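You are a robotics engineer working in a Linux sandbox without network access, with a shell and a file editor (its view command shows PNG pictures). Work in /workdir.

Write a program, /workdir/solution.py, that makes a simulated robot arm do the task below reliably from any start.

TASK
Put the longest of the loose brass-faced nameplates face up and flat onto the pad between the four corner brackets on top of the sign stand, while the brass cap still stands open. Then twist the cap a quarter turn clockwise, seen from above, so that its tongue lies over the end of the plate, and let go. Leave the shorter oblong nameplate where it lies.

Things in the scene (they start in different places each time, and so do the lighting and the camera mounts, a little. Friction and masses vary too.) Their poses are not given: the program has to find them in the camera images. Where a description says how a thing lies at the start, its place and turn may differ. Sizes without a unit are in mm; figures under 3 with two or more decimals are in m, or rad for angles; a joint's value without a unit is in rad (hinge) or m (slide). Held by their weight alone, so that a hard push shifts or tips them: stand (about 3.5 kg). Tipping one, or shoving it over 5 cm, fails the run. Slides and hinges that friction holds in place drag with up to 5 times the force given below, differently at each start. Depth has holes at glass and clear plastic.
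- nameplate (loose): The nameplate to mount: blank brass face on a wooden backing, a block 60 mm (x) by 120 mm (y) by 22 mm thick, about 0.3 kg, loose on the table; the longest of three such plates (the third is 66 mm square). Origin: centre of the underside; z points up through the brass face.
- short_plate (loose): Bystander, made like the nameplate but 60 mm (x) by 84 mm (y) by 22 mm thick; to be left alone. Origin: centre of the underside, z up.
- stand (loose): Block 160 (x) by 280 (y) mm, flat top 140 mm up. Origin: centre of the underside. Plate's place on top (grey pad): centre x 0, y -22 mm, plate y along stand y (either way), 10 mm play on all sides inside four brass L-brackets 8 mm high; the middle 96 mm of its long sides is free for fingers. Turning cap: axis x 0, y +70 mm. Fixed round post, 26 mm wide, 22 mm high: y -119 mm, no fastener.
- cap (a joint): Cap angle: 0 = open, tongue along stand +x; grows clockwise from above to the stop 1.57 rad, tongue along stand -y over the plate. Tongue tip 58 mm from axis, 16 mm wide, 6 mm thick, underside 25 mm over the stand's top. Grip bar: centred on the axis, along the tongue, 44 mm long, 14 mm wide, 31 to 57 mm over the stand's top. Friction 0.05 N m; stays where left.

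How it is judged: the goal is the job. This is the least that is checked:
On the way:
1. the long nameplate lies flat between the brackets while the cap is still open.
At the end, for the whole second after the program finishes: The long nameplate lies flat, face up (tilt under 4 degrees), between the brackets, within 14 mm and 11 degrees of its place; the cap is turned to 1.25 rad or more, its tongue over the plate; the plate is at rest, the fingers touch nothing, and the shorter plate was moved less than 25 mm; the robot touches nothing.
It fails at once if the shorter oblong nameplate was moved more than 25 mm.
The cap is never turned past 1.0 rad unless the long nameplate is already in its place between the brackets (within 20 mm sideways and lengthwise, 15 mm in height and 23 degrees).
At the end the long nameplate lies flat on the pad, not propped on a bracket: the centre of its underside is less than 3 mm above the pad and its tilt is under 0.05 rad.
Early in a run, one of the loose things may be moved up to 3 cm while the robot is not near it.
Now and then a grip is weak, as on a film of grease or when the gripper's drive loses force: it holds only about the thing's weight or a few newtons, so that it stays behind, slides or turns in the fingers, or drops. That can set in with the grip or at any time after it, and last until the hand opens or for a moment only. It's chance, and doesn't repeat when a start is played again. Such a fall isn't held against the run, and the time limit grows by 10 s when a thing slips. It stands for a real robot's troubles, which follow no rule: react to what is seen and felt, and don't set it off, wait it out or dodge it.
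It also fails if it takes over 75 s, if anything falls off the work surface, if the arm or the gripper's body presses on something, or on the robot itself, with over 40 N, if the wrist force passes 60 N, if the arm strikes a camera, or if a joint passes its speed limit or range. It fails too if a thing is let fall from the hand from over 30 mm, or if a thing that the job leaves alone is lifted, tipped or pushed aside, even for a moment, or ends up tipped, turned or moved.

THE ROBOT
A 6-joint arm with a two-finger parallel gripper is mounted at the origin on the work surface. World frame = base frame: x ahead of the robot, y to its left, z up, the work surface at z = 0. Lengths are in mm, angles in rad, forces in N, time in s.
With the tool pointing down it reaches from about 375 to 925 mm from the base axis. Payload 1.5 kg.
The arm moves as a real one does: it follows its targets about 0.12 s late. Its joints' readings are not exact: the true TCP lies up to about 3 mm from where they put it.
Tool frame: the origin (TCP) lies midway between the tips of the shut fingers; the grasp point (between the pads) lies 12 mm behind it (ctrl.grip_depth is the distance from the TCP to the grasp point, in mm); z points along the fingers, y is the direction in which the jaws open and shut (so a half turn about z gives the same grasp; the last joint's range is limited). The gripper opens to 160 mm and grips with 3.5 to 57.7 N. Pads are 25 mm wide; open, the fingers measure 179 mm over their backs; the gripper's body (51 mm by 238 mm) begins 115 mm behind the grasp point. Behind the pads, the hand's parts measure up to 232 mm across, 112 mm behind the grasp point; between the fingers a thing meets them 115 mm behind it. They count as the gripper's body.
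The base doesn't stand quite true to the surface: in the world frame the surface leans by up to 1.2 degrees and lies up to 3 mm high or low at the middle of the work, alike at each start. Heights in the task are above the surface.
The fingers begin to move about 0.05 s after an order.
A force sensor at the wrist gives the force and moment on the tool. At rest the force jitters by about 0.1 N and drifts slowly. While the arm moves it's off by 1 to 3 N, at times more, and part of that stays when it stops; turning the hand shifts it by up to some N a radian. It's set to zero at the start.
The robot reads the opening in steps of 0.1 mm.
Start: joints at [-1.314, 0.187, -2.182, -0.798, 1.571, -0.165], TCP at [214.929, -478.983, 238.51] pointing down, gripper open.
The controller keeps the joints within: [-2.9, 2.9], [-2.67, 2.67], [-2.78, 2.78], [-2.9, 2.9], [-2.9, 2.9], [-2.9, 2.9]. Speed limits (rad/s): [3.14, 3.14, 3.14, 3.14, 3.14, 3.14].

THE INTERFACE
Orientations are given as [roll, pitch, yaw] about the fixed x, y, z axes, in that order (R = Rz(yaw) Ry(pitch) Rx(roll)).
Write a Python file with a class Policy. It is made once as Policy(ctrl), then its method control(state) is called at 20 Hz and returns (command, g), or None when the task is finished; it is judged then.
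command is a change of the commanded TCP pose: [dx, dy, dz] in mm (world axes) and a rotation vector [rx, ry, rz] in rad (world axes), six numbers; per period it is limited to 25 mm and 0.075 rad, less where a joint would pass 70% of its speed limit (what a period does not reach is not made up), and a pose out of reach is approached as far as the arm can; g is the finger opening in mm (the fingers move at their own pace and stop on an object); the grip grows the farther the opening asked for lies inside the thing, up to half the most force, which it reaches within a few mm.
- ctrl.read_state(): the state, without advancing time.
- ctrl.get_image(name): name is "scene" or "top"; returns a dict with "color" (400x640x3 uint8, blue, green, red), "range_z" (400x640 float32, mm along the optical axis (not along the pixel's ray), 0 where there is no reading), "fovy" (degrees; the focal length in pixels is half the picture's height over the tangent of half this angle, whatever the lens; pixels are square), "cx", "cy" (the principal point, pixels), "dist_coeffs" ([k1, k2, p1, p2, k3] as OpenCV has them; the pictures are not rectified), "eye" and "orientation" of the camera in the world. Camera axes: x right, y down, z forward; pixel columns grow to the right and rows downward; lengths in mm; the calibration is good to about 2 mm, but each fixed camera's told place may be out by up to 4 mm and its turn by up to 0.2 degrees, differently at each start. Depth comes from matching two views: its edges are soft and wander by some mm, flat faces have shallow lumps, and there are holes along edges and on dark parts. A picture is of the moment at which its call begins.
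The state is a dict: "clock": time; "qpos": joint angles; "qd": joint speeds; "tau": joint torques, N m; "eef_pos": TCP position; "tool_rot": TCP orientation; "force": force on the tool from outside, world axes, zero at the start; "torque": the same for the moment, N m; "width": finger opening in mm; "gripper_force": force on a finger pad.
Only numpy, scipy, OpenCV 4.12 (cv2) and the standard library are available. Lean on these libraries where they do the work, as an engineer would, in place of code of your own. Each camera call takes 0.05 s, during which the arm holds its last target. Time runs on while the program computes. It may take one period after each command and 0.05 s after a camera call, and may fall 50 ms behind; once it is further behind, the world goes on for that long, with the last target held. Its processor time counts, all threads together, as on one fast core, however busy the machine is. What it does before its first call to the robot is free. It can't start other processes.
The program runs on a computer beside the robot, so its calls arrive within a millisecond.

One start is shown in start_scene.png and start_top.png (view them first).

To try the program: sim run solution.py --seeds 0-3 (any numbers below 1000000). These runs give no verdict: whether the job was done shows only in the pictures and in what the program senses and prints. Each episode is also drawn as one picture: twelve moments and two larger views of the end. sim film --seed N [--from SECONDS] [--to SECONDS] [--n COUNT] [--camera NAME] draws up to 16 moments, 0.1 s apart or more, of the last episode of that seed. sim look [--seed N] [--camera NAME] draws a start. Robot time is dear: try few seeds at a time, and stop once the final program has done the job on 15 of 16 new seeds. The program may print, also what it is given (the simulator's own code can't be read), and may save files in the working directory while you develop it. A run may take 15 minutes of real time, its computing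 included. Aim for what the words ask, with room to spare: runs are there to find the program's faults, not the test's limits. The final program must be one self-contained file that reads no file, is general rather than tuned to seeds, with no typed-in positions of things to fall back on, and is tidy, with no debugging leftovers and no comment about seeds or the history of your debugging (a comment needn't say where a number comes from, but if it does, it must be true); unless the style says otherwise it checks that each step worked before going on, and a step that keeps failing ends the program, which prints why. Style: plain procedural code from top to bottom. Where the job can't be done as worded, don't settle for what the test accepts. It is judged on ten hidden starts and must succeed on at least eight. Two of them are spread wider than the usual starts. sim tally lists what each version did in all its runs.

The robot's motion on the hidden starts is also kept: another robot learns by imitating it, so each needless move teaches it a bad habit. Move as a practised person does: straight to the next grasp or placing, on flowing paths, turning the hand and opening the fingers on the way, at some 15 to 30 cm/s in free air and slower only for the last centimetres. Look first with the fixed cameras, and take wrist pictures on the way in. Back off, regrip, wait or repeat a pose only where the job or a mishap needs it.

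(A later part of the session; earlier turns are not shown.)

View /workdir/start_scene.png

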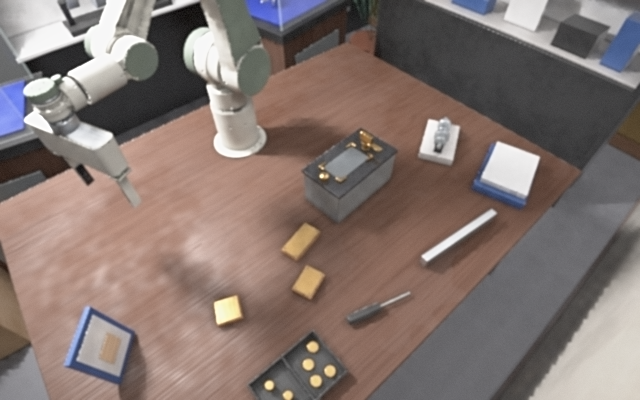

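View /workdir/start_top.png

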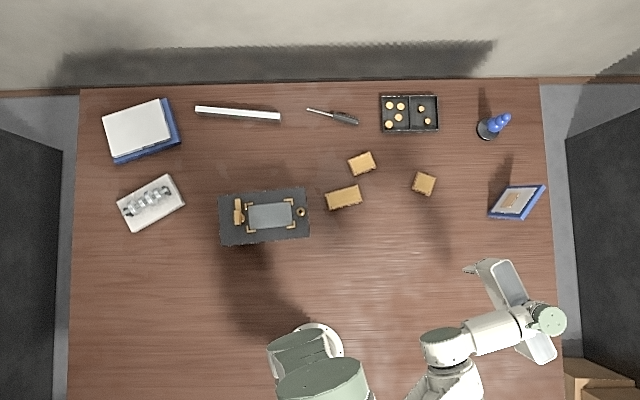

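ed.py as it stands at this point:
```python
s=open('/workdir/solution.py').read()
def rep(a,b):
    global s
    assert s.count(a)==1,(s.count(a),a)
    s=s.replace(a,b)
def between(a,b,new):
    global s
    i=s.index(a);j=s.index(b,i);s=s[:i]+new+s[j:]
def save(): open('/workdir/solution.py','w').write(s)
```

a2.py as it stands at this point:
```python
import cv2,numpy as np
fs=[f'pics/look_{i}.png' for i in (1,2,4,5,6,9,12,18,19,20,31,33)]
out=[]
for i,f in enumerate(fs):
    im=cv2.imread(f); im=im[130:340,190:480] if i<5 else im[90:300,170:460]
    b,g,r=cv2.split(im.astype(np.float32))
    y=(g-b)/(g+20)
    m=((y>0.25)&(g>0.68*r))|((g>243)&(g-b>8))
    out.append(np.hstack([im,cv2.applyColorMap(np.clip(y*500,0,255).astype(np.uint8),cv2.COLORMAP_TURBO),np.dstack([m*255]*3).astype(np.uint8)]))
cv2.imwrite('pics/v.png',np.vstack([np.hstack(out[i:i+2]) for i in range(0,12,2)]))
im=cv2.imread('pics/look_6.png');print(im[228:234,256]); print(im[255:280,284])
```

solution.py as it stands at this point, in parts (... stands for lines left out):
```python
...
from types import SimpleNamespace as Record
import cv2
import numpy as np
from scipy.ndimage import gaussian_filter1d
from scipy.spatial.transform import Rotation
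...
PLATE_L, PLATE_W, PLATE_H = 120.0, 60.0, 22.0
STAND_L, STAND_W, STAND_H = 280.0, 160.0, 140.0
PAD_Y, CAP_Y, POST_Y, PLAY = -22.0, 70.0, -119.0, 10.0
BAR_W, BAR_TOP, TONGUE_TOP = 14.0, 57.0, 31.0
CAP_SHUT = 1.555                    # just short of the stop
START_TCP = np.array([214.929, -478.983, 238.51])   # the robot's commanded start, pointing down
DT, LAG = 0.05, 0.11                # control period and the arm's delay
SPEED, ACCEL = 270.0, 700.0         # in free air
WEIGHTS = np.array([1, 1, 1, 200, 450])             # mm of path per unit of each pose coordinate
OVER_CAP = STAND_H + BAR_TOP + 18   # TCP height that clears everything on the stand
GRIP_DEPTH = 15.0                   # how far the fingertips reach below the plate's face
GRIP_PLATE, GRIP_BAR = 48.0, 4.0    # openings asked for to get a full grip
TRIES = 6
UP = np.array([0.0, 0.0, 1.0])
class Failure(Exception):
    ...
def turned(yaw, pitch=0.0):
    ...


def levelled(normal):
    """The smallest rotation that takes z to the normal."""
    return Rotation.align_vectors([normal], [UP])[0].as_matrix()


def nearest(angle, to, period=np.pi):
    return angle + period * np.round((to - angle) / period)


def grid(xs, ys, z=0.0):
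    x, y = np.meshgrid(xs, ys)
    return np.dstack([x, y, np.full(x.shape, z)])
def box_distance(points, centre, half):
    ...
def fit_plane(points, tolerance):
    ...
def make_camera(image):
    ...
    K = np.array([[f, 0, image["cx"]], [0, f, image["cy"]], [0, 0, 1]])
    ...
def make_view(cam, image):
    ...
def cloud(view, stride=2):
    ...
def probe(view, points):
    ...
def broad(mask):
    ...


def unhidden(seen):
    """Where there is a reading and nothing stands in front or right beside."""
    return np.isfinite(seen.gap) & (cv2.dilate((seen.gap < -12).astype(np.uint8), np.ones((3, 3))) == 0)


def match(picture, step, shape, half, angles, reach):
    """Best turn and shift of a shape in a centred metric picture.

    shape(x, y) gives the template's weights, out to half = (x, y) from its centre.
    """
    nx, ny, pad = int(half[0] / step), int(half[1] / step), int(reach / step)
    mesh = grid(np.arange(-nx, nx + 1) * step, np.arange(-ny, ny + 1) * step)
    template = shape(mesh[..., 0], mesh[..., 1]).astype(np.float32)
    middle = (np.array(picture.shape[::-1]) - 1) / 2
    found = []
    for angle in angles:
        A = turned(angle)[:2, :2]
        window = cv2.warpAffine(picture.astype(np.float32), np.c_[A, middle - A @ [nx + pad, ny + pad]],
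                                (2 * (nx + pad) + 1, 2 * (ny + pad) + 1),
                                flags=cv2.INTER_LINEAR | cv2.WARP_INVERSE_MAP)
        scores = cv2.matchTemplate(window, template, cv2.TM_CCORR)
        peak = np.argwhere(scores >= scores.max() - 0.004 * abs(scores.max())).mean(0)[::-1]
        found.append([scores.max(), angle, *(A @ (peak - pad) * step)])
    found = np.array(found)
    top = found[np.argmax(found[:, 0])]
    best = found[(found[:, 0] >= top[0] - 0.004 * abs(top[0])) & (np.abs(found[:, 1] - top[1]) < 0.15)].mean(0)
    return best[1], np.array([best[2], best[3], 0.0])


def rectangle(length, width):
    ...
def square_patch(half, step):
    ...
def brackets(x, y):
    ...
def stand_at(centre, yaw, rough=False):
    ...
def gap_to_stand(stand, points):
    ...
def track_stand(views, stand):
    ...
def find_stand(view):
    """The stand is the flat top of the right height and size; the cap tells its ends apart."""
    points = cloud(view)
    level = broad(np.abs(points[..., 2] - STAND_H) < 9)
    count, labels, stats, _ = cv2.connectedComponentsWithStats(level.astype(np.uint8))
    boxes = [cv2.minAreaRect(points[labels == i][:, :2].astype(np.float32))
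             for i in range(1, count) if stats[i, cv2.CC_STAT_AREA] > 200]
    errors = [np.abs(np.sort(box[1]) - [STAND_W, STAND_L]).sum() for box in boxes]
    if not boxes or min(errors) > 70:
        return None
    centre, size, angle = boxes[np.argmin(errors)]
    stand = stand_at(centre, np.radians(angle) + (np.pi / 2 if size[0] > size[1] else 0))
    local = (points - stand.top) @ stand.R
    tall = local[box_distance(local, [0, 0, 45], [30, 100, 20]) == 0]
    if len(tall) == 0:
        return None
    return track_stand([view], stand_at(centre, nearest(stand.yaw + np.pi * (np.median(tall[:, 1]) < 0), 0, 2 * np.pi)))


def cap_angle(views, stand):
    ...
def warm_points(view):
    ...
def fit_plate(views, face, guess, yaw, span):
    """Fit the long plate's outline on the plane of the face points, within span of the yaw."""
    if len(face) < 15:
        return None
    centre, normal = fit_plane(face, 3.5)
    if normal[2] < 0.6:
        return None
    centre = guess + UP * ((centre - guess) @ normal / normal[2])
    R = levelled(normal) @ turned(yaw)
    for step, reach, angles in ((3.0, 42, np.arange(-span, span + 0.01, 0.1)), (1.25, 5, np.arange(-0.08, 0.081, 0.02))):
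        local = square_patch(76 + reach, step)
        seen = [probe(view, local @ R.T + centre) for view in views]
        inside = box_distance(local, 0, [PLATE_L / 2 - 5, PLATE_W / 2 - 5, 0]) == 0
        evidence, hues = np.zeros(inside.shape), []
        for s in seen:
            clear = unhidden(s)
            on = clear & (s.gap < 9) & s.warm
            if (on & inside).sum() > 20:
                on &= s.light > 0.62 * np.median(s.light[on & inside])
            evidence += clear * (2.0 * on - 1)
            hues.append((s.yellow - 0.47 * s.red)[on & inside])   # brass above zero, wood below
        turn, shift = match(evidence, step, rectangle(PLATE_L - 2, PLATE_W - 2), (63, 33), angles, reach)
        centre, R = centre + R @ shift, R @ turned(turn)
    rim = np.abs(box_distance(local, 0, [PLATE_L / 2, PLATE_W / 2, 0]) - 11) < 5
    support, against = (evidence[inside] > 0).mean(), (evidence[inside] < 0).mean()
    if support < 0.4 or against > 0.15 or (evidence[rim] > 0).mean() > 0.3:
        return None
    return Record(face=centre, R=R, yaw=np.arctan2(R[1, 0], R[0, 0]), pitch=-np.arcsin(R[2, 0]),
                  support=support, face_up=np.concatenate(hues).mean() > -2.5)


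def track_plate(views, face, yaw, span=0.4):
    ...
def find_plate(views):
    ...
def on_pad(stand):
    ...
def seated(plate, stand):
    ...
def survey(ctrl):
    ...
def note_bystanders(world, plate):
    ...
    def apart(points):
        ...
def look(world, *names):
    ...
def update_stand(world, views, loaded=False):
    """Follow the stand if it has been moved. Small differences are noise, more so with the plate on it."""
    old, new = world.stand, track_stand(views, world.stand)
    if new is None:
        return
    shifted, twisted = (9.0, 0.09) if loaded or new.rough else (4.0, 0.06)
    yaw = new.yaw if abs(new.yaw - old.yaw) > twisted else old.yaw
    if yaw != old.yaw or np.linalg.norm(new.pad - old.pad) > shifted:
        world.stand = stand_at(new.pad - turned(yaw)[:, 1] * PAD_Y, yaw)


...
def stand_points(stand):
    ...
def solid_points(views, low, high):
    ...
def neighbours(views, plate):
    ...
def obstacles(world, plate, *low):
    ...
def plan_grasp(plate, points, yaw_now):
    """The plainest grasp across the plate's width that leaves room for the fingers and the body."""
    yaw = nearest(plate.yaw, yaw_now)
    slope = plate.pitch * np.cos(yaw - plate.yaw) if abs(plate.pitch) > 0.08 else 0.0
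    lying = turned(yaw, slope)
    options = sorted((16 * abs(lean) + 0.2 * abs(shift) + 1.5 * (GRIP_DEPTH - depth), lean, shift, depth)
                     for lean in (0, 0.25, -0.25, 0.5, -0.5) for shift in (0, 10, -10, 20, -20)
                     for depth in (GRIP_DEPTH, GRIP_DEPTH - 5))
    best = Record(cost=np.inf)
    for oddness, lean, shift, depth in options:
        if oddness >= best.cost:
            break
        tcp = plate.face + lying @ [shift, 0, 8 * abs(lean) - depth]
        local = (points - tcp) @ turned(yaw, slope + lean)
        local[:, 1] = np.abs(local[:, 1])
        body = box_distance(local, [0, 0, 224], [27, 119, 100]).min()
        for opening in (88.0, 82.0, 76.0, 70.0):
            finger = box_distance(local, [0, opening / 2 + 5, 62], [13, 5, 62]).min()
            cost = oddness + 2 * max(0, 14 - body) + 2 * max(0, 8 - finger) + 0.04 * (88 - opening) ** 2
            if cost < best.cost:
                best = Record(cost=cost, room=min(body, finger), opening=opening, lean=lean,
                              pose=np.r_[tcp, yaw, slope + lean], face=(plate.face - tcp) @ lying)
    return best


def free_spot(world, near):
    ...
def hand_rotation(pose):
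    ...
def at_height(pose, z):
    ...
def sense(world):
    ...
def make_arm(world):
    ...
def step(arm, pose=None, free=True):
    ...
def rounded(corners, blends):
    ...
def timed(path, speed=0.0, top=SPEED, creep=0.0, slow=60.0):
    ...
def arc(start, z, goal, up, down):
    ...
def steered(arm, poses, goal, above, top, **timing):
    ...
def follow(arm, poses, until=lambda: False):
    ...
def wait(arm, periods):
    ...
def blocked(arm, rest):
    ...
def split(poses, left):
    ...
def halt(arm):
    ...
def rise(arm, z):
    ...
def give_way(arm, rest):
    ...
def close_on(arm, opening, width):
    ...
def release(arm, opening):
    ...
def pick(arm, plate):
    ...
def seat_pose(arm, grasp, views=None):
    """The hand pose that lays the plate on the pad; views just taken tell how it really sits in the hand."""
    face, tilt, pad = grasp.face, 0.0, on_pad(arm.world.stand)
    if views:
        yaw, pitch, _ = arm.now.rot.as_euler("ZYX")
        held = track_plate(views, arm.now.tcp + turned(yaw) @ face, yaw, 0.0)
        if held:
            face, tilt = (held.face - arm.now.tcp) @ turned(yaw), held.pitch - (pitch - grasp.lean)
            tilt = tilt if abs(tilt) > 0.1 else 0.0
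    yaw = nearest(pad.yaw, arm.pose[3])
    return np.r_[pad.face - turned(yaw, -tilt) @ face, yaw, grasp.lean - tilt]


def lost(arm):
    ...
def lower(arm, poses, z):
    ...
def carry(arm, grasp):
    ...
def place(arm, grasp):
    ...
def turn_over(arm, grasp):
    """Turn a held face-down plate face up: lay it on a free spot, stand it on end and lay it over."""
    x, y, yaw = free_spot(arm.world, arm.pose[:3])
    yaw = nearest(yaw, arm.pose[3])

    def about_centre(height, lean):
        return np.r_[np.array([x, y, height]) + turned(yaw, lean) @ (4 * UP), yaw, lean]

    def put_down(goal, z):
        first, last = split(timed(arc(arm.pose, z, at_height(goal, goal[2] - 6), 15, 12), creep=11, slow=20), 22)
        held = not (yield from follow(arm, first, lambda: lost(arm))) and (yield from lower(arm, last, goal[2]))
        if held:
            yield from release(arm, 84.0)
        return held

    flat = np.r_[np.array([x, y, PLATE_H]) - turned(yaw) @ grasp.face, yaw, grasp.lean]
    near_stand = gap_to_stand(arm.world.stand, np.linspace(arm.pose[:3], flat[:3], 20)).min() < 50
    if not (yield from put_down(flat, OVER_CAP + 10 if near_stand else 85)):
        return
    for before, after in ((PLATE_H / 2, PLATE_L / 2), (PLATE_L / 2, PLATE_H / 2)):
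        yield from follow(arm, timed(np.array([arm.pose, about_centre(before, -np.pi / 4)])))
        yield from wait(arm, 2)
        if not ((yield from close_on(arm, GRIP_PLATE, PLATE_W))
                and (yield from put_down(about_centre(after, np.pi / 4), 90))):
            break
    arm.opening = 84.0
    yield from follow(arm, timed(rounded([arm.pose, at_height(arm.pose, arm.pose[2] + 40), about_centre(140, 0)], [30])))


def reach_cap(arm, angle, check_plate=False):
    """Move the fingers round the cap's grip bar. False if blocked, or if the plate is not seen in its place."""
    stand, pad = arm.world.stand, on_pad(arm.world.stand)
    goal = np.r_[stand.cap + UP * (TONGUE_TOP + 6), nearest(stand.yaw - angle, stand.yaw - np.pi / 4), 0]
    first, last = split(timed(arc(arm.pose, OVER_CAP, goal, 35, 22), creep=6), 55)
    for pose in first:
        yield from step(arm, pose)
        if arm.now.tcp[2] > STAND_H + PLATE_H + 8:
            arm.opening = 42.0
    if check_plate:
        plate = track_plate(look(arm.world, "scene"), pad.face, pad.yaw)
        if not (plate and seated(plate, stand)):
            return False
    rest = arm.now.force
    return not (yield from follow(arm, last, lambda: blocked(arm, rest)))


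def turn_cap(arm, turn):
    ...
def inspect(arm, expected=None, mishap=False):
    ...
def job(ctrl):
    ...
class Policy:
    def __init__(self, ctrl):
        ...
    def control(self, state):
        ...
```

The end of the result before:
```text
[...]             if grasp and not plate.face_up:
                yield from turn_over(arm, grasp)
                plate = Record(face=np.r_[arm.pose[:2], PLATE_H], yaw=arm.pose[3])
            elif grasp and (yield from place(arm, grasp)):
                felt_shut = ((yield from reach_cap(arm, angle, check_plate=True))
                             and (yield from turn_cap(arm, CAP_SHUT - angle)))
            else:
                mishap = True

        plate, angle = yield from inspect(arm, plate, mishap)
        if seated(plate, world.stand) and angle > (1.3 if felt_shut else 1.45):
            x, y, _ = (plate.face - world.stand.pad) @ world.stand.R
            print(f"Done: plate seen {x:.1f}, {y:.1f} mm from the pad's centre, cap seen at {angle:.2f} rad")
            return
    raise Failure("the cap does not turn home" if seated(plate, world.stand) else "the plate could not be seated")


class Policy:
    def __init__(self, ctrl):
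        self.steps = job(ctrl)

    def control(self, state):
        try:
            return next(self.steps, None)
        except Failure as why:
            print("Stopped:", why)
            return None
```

```bash
cd /workdir; python3 - <<'E'
from ed import *
rep("def grid(",'''def hand_yaw(yaw, yaw_now, position, limit=2.6):
    """Of the two hand yaws that give the same grasp, the nearer one, unless it winds up the last joint."""
    yaw = nearest(yaw, yaw_now)
    wrist = np.arctan2(position[1], position[0]) - yaw
    return yaw + np.pi * np.sign(wrist) * (abs(wrist) > limit)


def grid(''')
rep("yaw = nearest(plate.yaw, yaw_now)","yaw = hand_yaw(plate.yaw, yaw_now, plate.face)")
rep("yaw = nearest(pad.yaw, arm.pose[3])","yaw = hand_yaw(pad.yaw, arm.pose[3], pad.face)")
rep("    yaw = nearest(yaw, arm.pose[3])\n","    yaw = hand_yaw(yaw, arm.pose[3], (x, y))\n")
rep('''    goal = np.r_[stand.cap + UP * (TONGUE_TOP + 6), nearest(stand.yaw - angle, stand.yaw - np.pi / 4), 0]
''','''    halfway = hand_yaw(stand.yaw - np.pi / 4, arm.pose[3], stand.cap, limit=2.1)
    goal = np.r_[stand.cap + UP * (TONGUE_TOP + 6), halfway + np.pi / 4 - angle, 0]
''')
rep('''    return track_stand([view], stand_at(centre, nearest(stand.yaw + np.pi * (np.median(tall[:, 1]) < 0), 0, 2 * np.pi)))''',
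'''    return track_stand([view], stand_at(centre, stand.yaw + np.pi * (np.median(tall[:, 1]) < 0)))''')
rep("def nearest(angle, to, period=np.pi):\n    return angle + period * np.round((to - angle) / period)",
'def nearest(angle, to):\n    """The angle plus the whole number of half turns that brings it nearest to another."""\n    return angle + np.pi * np.round((to - angle) / np.pi)')
rep('''    for step, reach, angles in ((3.0, 42, np.arange(-span, span + 0.01, 0.1)), (1.25, 5, np.arange(-0.08, 0.081, 0.02))):
''','''    coarse, fine = (3.0, 42, np.arange(-span, span + 0.01, 0.1)), (1.25, 5, np.arange(-0.08, 0.081, 0.02))
    for step, reach, angles in (coarse, fine):
''')
rep('''    yield from follow(arm, timed(rounded([arm.pose, at_height(arm.pose, arm.pose[2] + 40), about_centre(140, 0)], [30])))''',
'''    clear = at_height(arm.pose, arm.pose[2] + 40)
    yield from follow(arm, timed(rounded([arm.pose, clear, about_centre(140, 0)], [30])))''')
# stand yaw is only known modulo a full turn
rep("yaw = new.yaw if abs(new.yaw - old.yaw)","yaw = new.yaw if abs(new.yaw - old.yaw)")
rep("def match(picture, step,","def match(picture, pitch_mm,") if False else None
save()
E
awk 'length>120' solution.py; sim run solution.py --seeds 100-103
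```

```text
seed 100: ran (12.86 s, 0.16 s of it while the program computed)
  peaks (forces smoothed over 0.04 s; joint_speed as a share of its limit): {'wrist_N': 17.59, 'joint_speed': 0.43}
  printed:
    Done: plate seen -0.6, 0.7 mm from the pad's centre, cap seen at 1.66 rad
seed 101: ran (12.62 s, 0.17 s of it while the program computed)
  peaks (forces smoothed over 0.04 s; joint_speed as a share of its limit): {'wrist_N': 12.13, 'joint_speed': 0.43}
  printed:
    Done: plate seen 0.9, 1.5 mm from the pad's centre, cap seen at 1.54 rad
seed 102: ran (12.04 s, 0.14 s of it while the program computed)
  peaks (forces smoothed over 0.04 s; joint_speed as a share of its limit): {'wrist_N': 10.71, 'joint_speed': 0.44}
  printed:
    Done: plate seen 0.8, 0.8 mm from the pad's centre, cap seen at 1.50 rad
seed 103: ran (11.91 s, 0.21 s of it while the program computed)
  peaks (forces smoothed over 0.04 s; joint_speed as a share of its limit): {'wrist_N': 12.47, 'joint_speed': 0.43}
  printed:
    Done: plate seen 1.8, 1.4 mm from the pad's centre, cap seen at 1.60 rad
seed 100 drawn, picture: /workdir/pics/film_33_100.png
seed 101 drawn, picture: /workdir/pics/film_33_101.png
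seed 102 drawn, picture: /workdir/pics/film_33_102.png
seed 103 drawn, picture: /workdir/pics/film_33_103.png
4 run
```

```bash
cd /workdir; sim run solution.py --seeds 104-107 | grep -v drawn; cat > ends.py <<'E'
import sys,glob,cv2,numpy as np
T=[]
for s in range(int(sys.argv[1]),int(sys.argv[2])+1):
    f=sorted(glob.glob(f'pics/film_*_{s}.png'))[-1];im=cv2.imread(f)[675:]
    t=cv2.resize(np.hstack([im[110:290,110:470],im[100:280,790:1110]]),None,fx=1.45,fy=1.45,interpolation=cv2.INTER_CUBIC);T.append(cv2.putText(t,str(s),(5,25),0,.8,(0,255,0),2))
cv2.imwrite('pics/v.png',np.vstack([np.hstack(T[i:i+2]) for i in range(0,len(T),2)]))
E
python3 ends.py 100 107
```

View /workdir/pics/v.png

```text
seed 104: ran (12.42 s, 0.12 s of it while the program computed)
  peaks (forces smoothed over 0.04 s; joint_speed as a share of its limit): {'wrist_N': 11.82, 'joint_speed': 0.42}
  printed:
    Done: plate seen 2.4, -0.6 mm from the pad's centre, cap seen at 1.48 rad
seed 105: ran (13.02 s, 0.12 s of it while the program computed)
  peaks (forces smoothed over 0.04 s; joint_speed as a share of its limit): {'wrist_N': 12.34, 'joint_speed': 0.43}
  printed:
    Done: plate seen 0.4, 3.4 mm from the pad's centre, cap seen at 1.42 rad
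seed 106: ran (12.88 s, 0.13 s of it while the program computed)
  peaks (forces smoothed over 0.04 s; joint_speed as a share of its limit): {'wrist_N': 14.11, 'joint_speed': 0.42}
  printed:
    Done: plate seen 2.3, -7.0 mm from the pad's centre, cap seen at 1.62 rad
seed 107: ran (12.23 s, 0.13 s of it while the program computed)
  peaks (forces smoothed over 0.04 s; joint_speed as a share of its limit): {'wrist_N': 13.03, 'joint_speed': 0.43}
  printed:
    Done: plate seen 0.7, 2.1 mm from the pad's centre, cap seen at 1.54 rad
4 run
```

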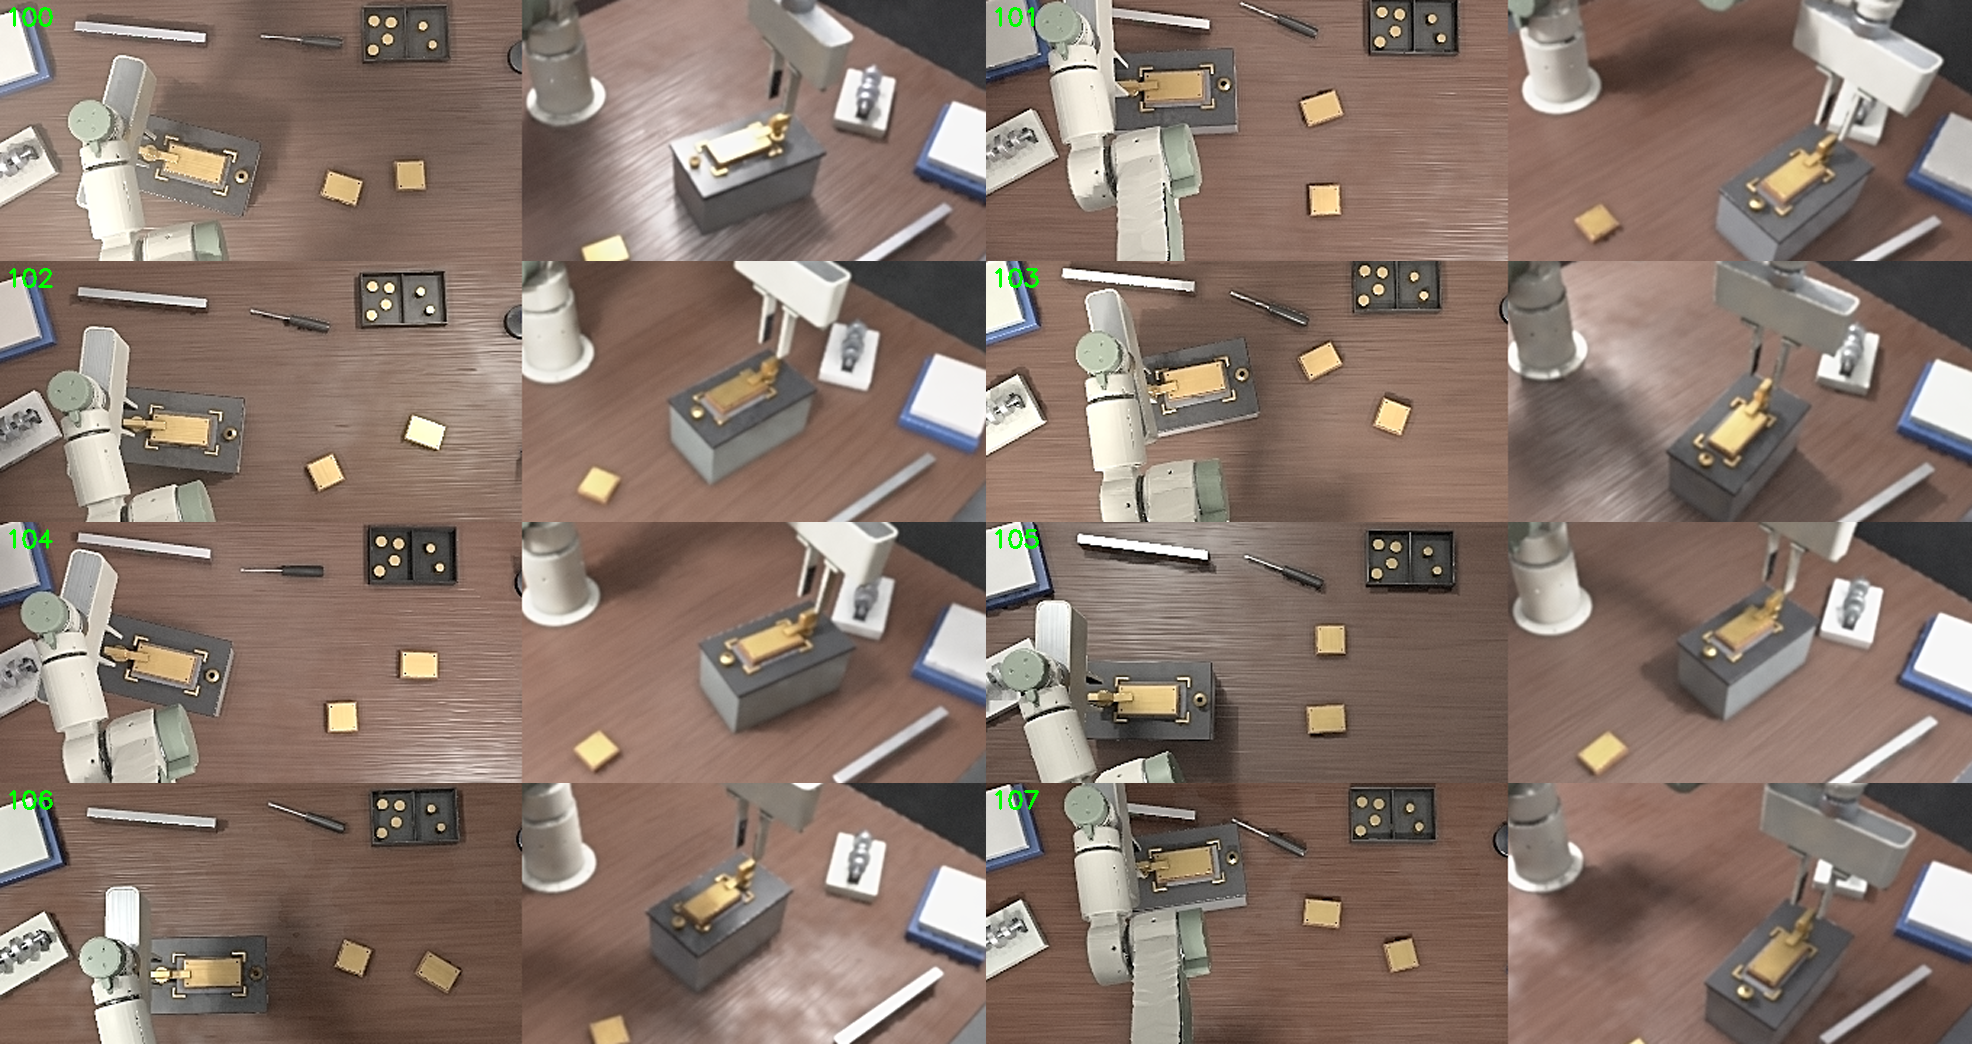

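```bash
cd /workdir; sim run solution.py --seeds 108-111 | grep -v drawn;  sim run solution.py --seeds 112-115 | grep -v drawn; python3 ends.py 108 115
```

View /workdir/pics/v.png

```text
seed 108: ran (12.31 s, 0.11 s of it while the program computed)
  peaks (forces smoothed over 0.04 s; joint_speed as a share of its limit): {'wrist_N': 7.37, 'joint_speed': 0.43}
  printed:
    Done: plate seen -0.2, 1.5 mm from the pad's centre, cap seen at 1.52 rad
seed 109: ran (12.57 s, 0.12 s of it while the program computed)
  peaks (forces smoothed over 0.04 s; joint_speed as a share of its limit): {'wrist_N': 11.11, 'joint_speed': 0.43}
  printed:
    Done: plate seen 1.2, 0.9 mm from the pad's centre, cap seen at 1.58 rad
seed 110: ran (12.61 s, 0.11 s of it while the program computed)
  peaks (forces smoothed over 0.04 s; joint_speed as a share of its limit): {'wrist_N': 8.06, 'joint_speed': 0.43}
  printed:
    Done: plate seen -0.6, 0.6 mm from the pad's centre, cap seen at 1.46 rad
seed 111: ran (12.32 s, 0.12 s of it while the program computed)
  peaks (forces smoothed over 0.04 s; joint_speed as a share of its limit): {'wrist_N': 8.3, 'joint_speed': 0.43}
  printed:
    Done: plate seen -0.4, -2.6 mm from the pad's centre, cap seen at 1.54 rad
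4 run
seed 112: ran (12.72 s, 0.12 s of it while the program computed)
  peaks (forces smoothed over 0.04 s; joint_speed as a share of its limit): {'wrist_N': 9.2, 'joint_speed': 0.42}
  printed:
    Done: plate seen 0.3, 2.4 mm from the pad's centre, cap seen at 1.46 rad
seed 113: ran (10.95 s, 0.15 s of it while the program computed)
  peaks (forces smoothed over 0.04 s; joint_speed as a share of its limit): {'wrist_N': 10.27, 'joint_speed': 0.56}
  printed:
    Stopped: the long plate is nowhere to be seen lying flat
seed 114: ran (11.82 s, 0.12 s of it while the program computed)
  peaks (forces smoothed over 0.04 s; joint_speed as a share of its limit): {'wrist_N': 11.07, 'joint_speed': 0.43}
  printed:
    Done: plate seen 1.2, -0.0 mm from the pad's centre, cap seen at 1.54 rad
seed 115: ran (15.42 s, 0.12 s of it while the program computed)
  peaks (forces smoothed over 0.04 s; joint_speed as a share of its limit): {'wrist_N': 20.11, 'joint_speed': 0.43}
  printed:
    Done: plate seen 2.7, -0.0 mm from the pad's centre, cap seen at 1.54 rad
4 run
```

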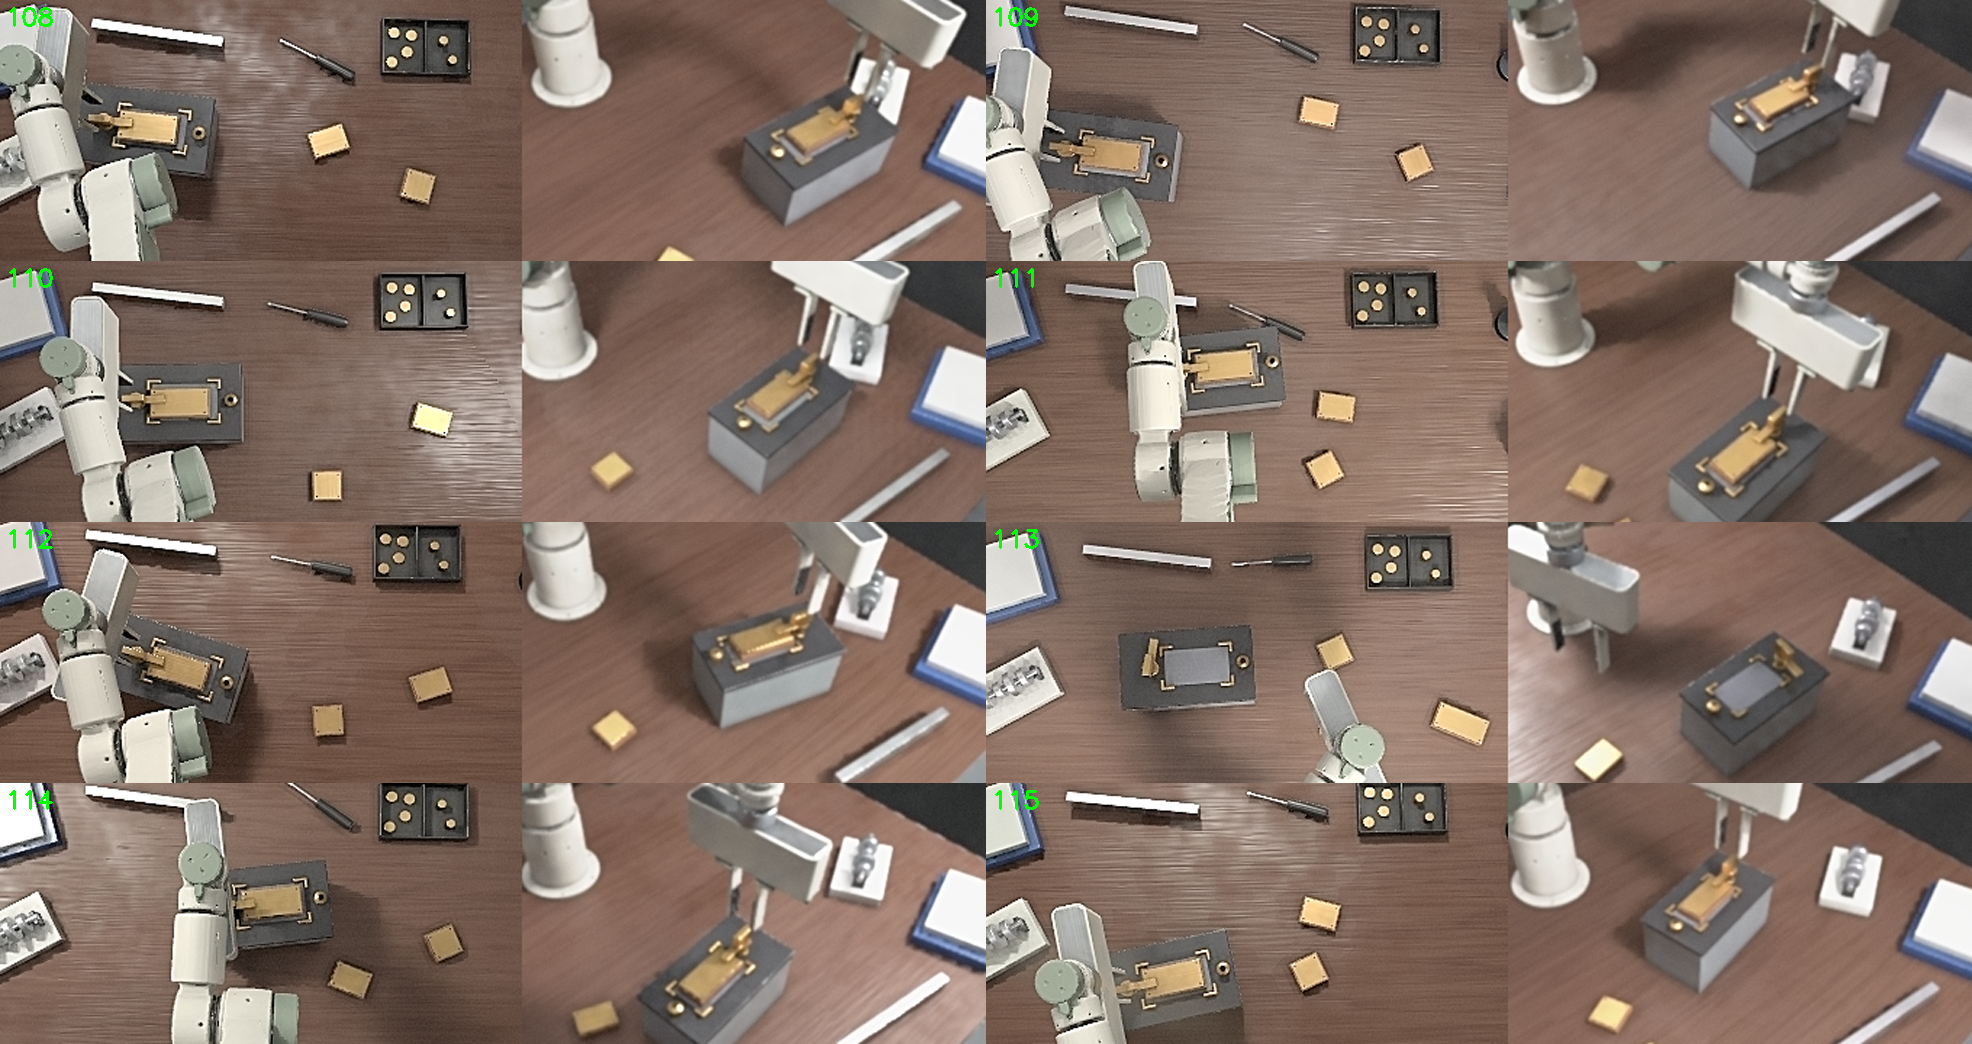

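View /workdir/pics/film_45_113.png

```bash
cd /workdir; ls pics | grep -e _113 -e _115; sim film --seed 113 --from 1.8 --to 7 --n 16;  sim film --seed 115 --from 2 --to 12 --n 16
```

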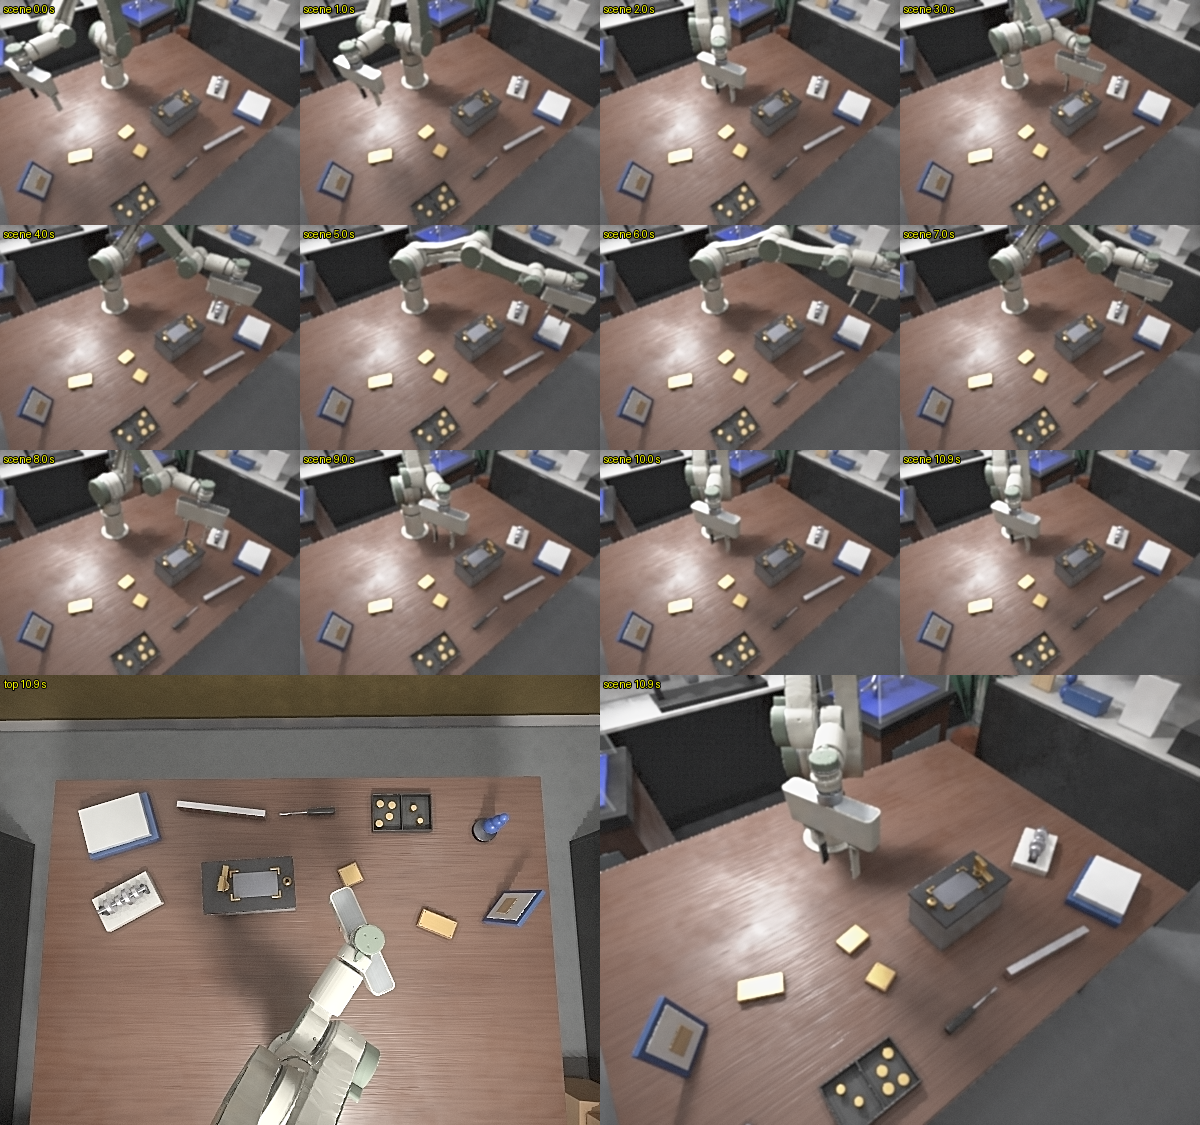

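```text
film_45_113.png
film_45_115.png
picture: /workdir/pics/part_3_113.png
picture: /workdir/pics/part_4_115.png
```

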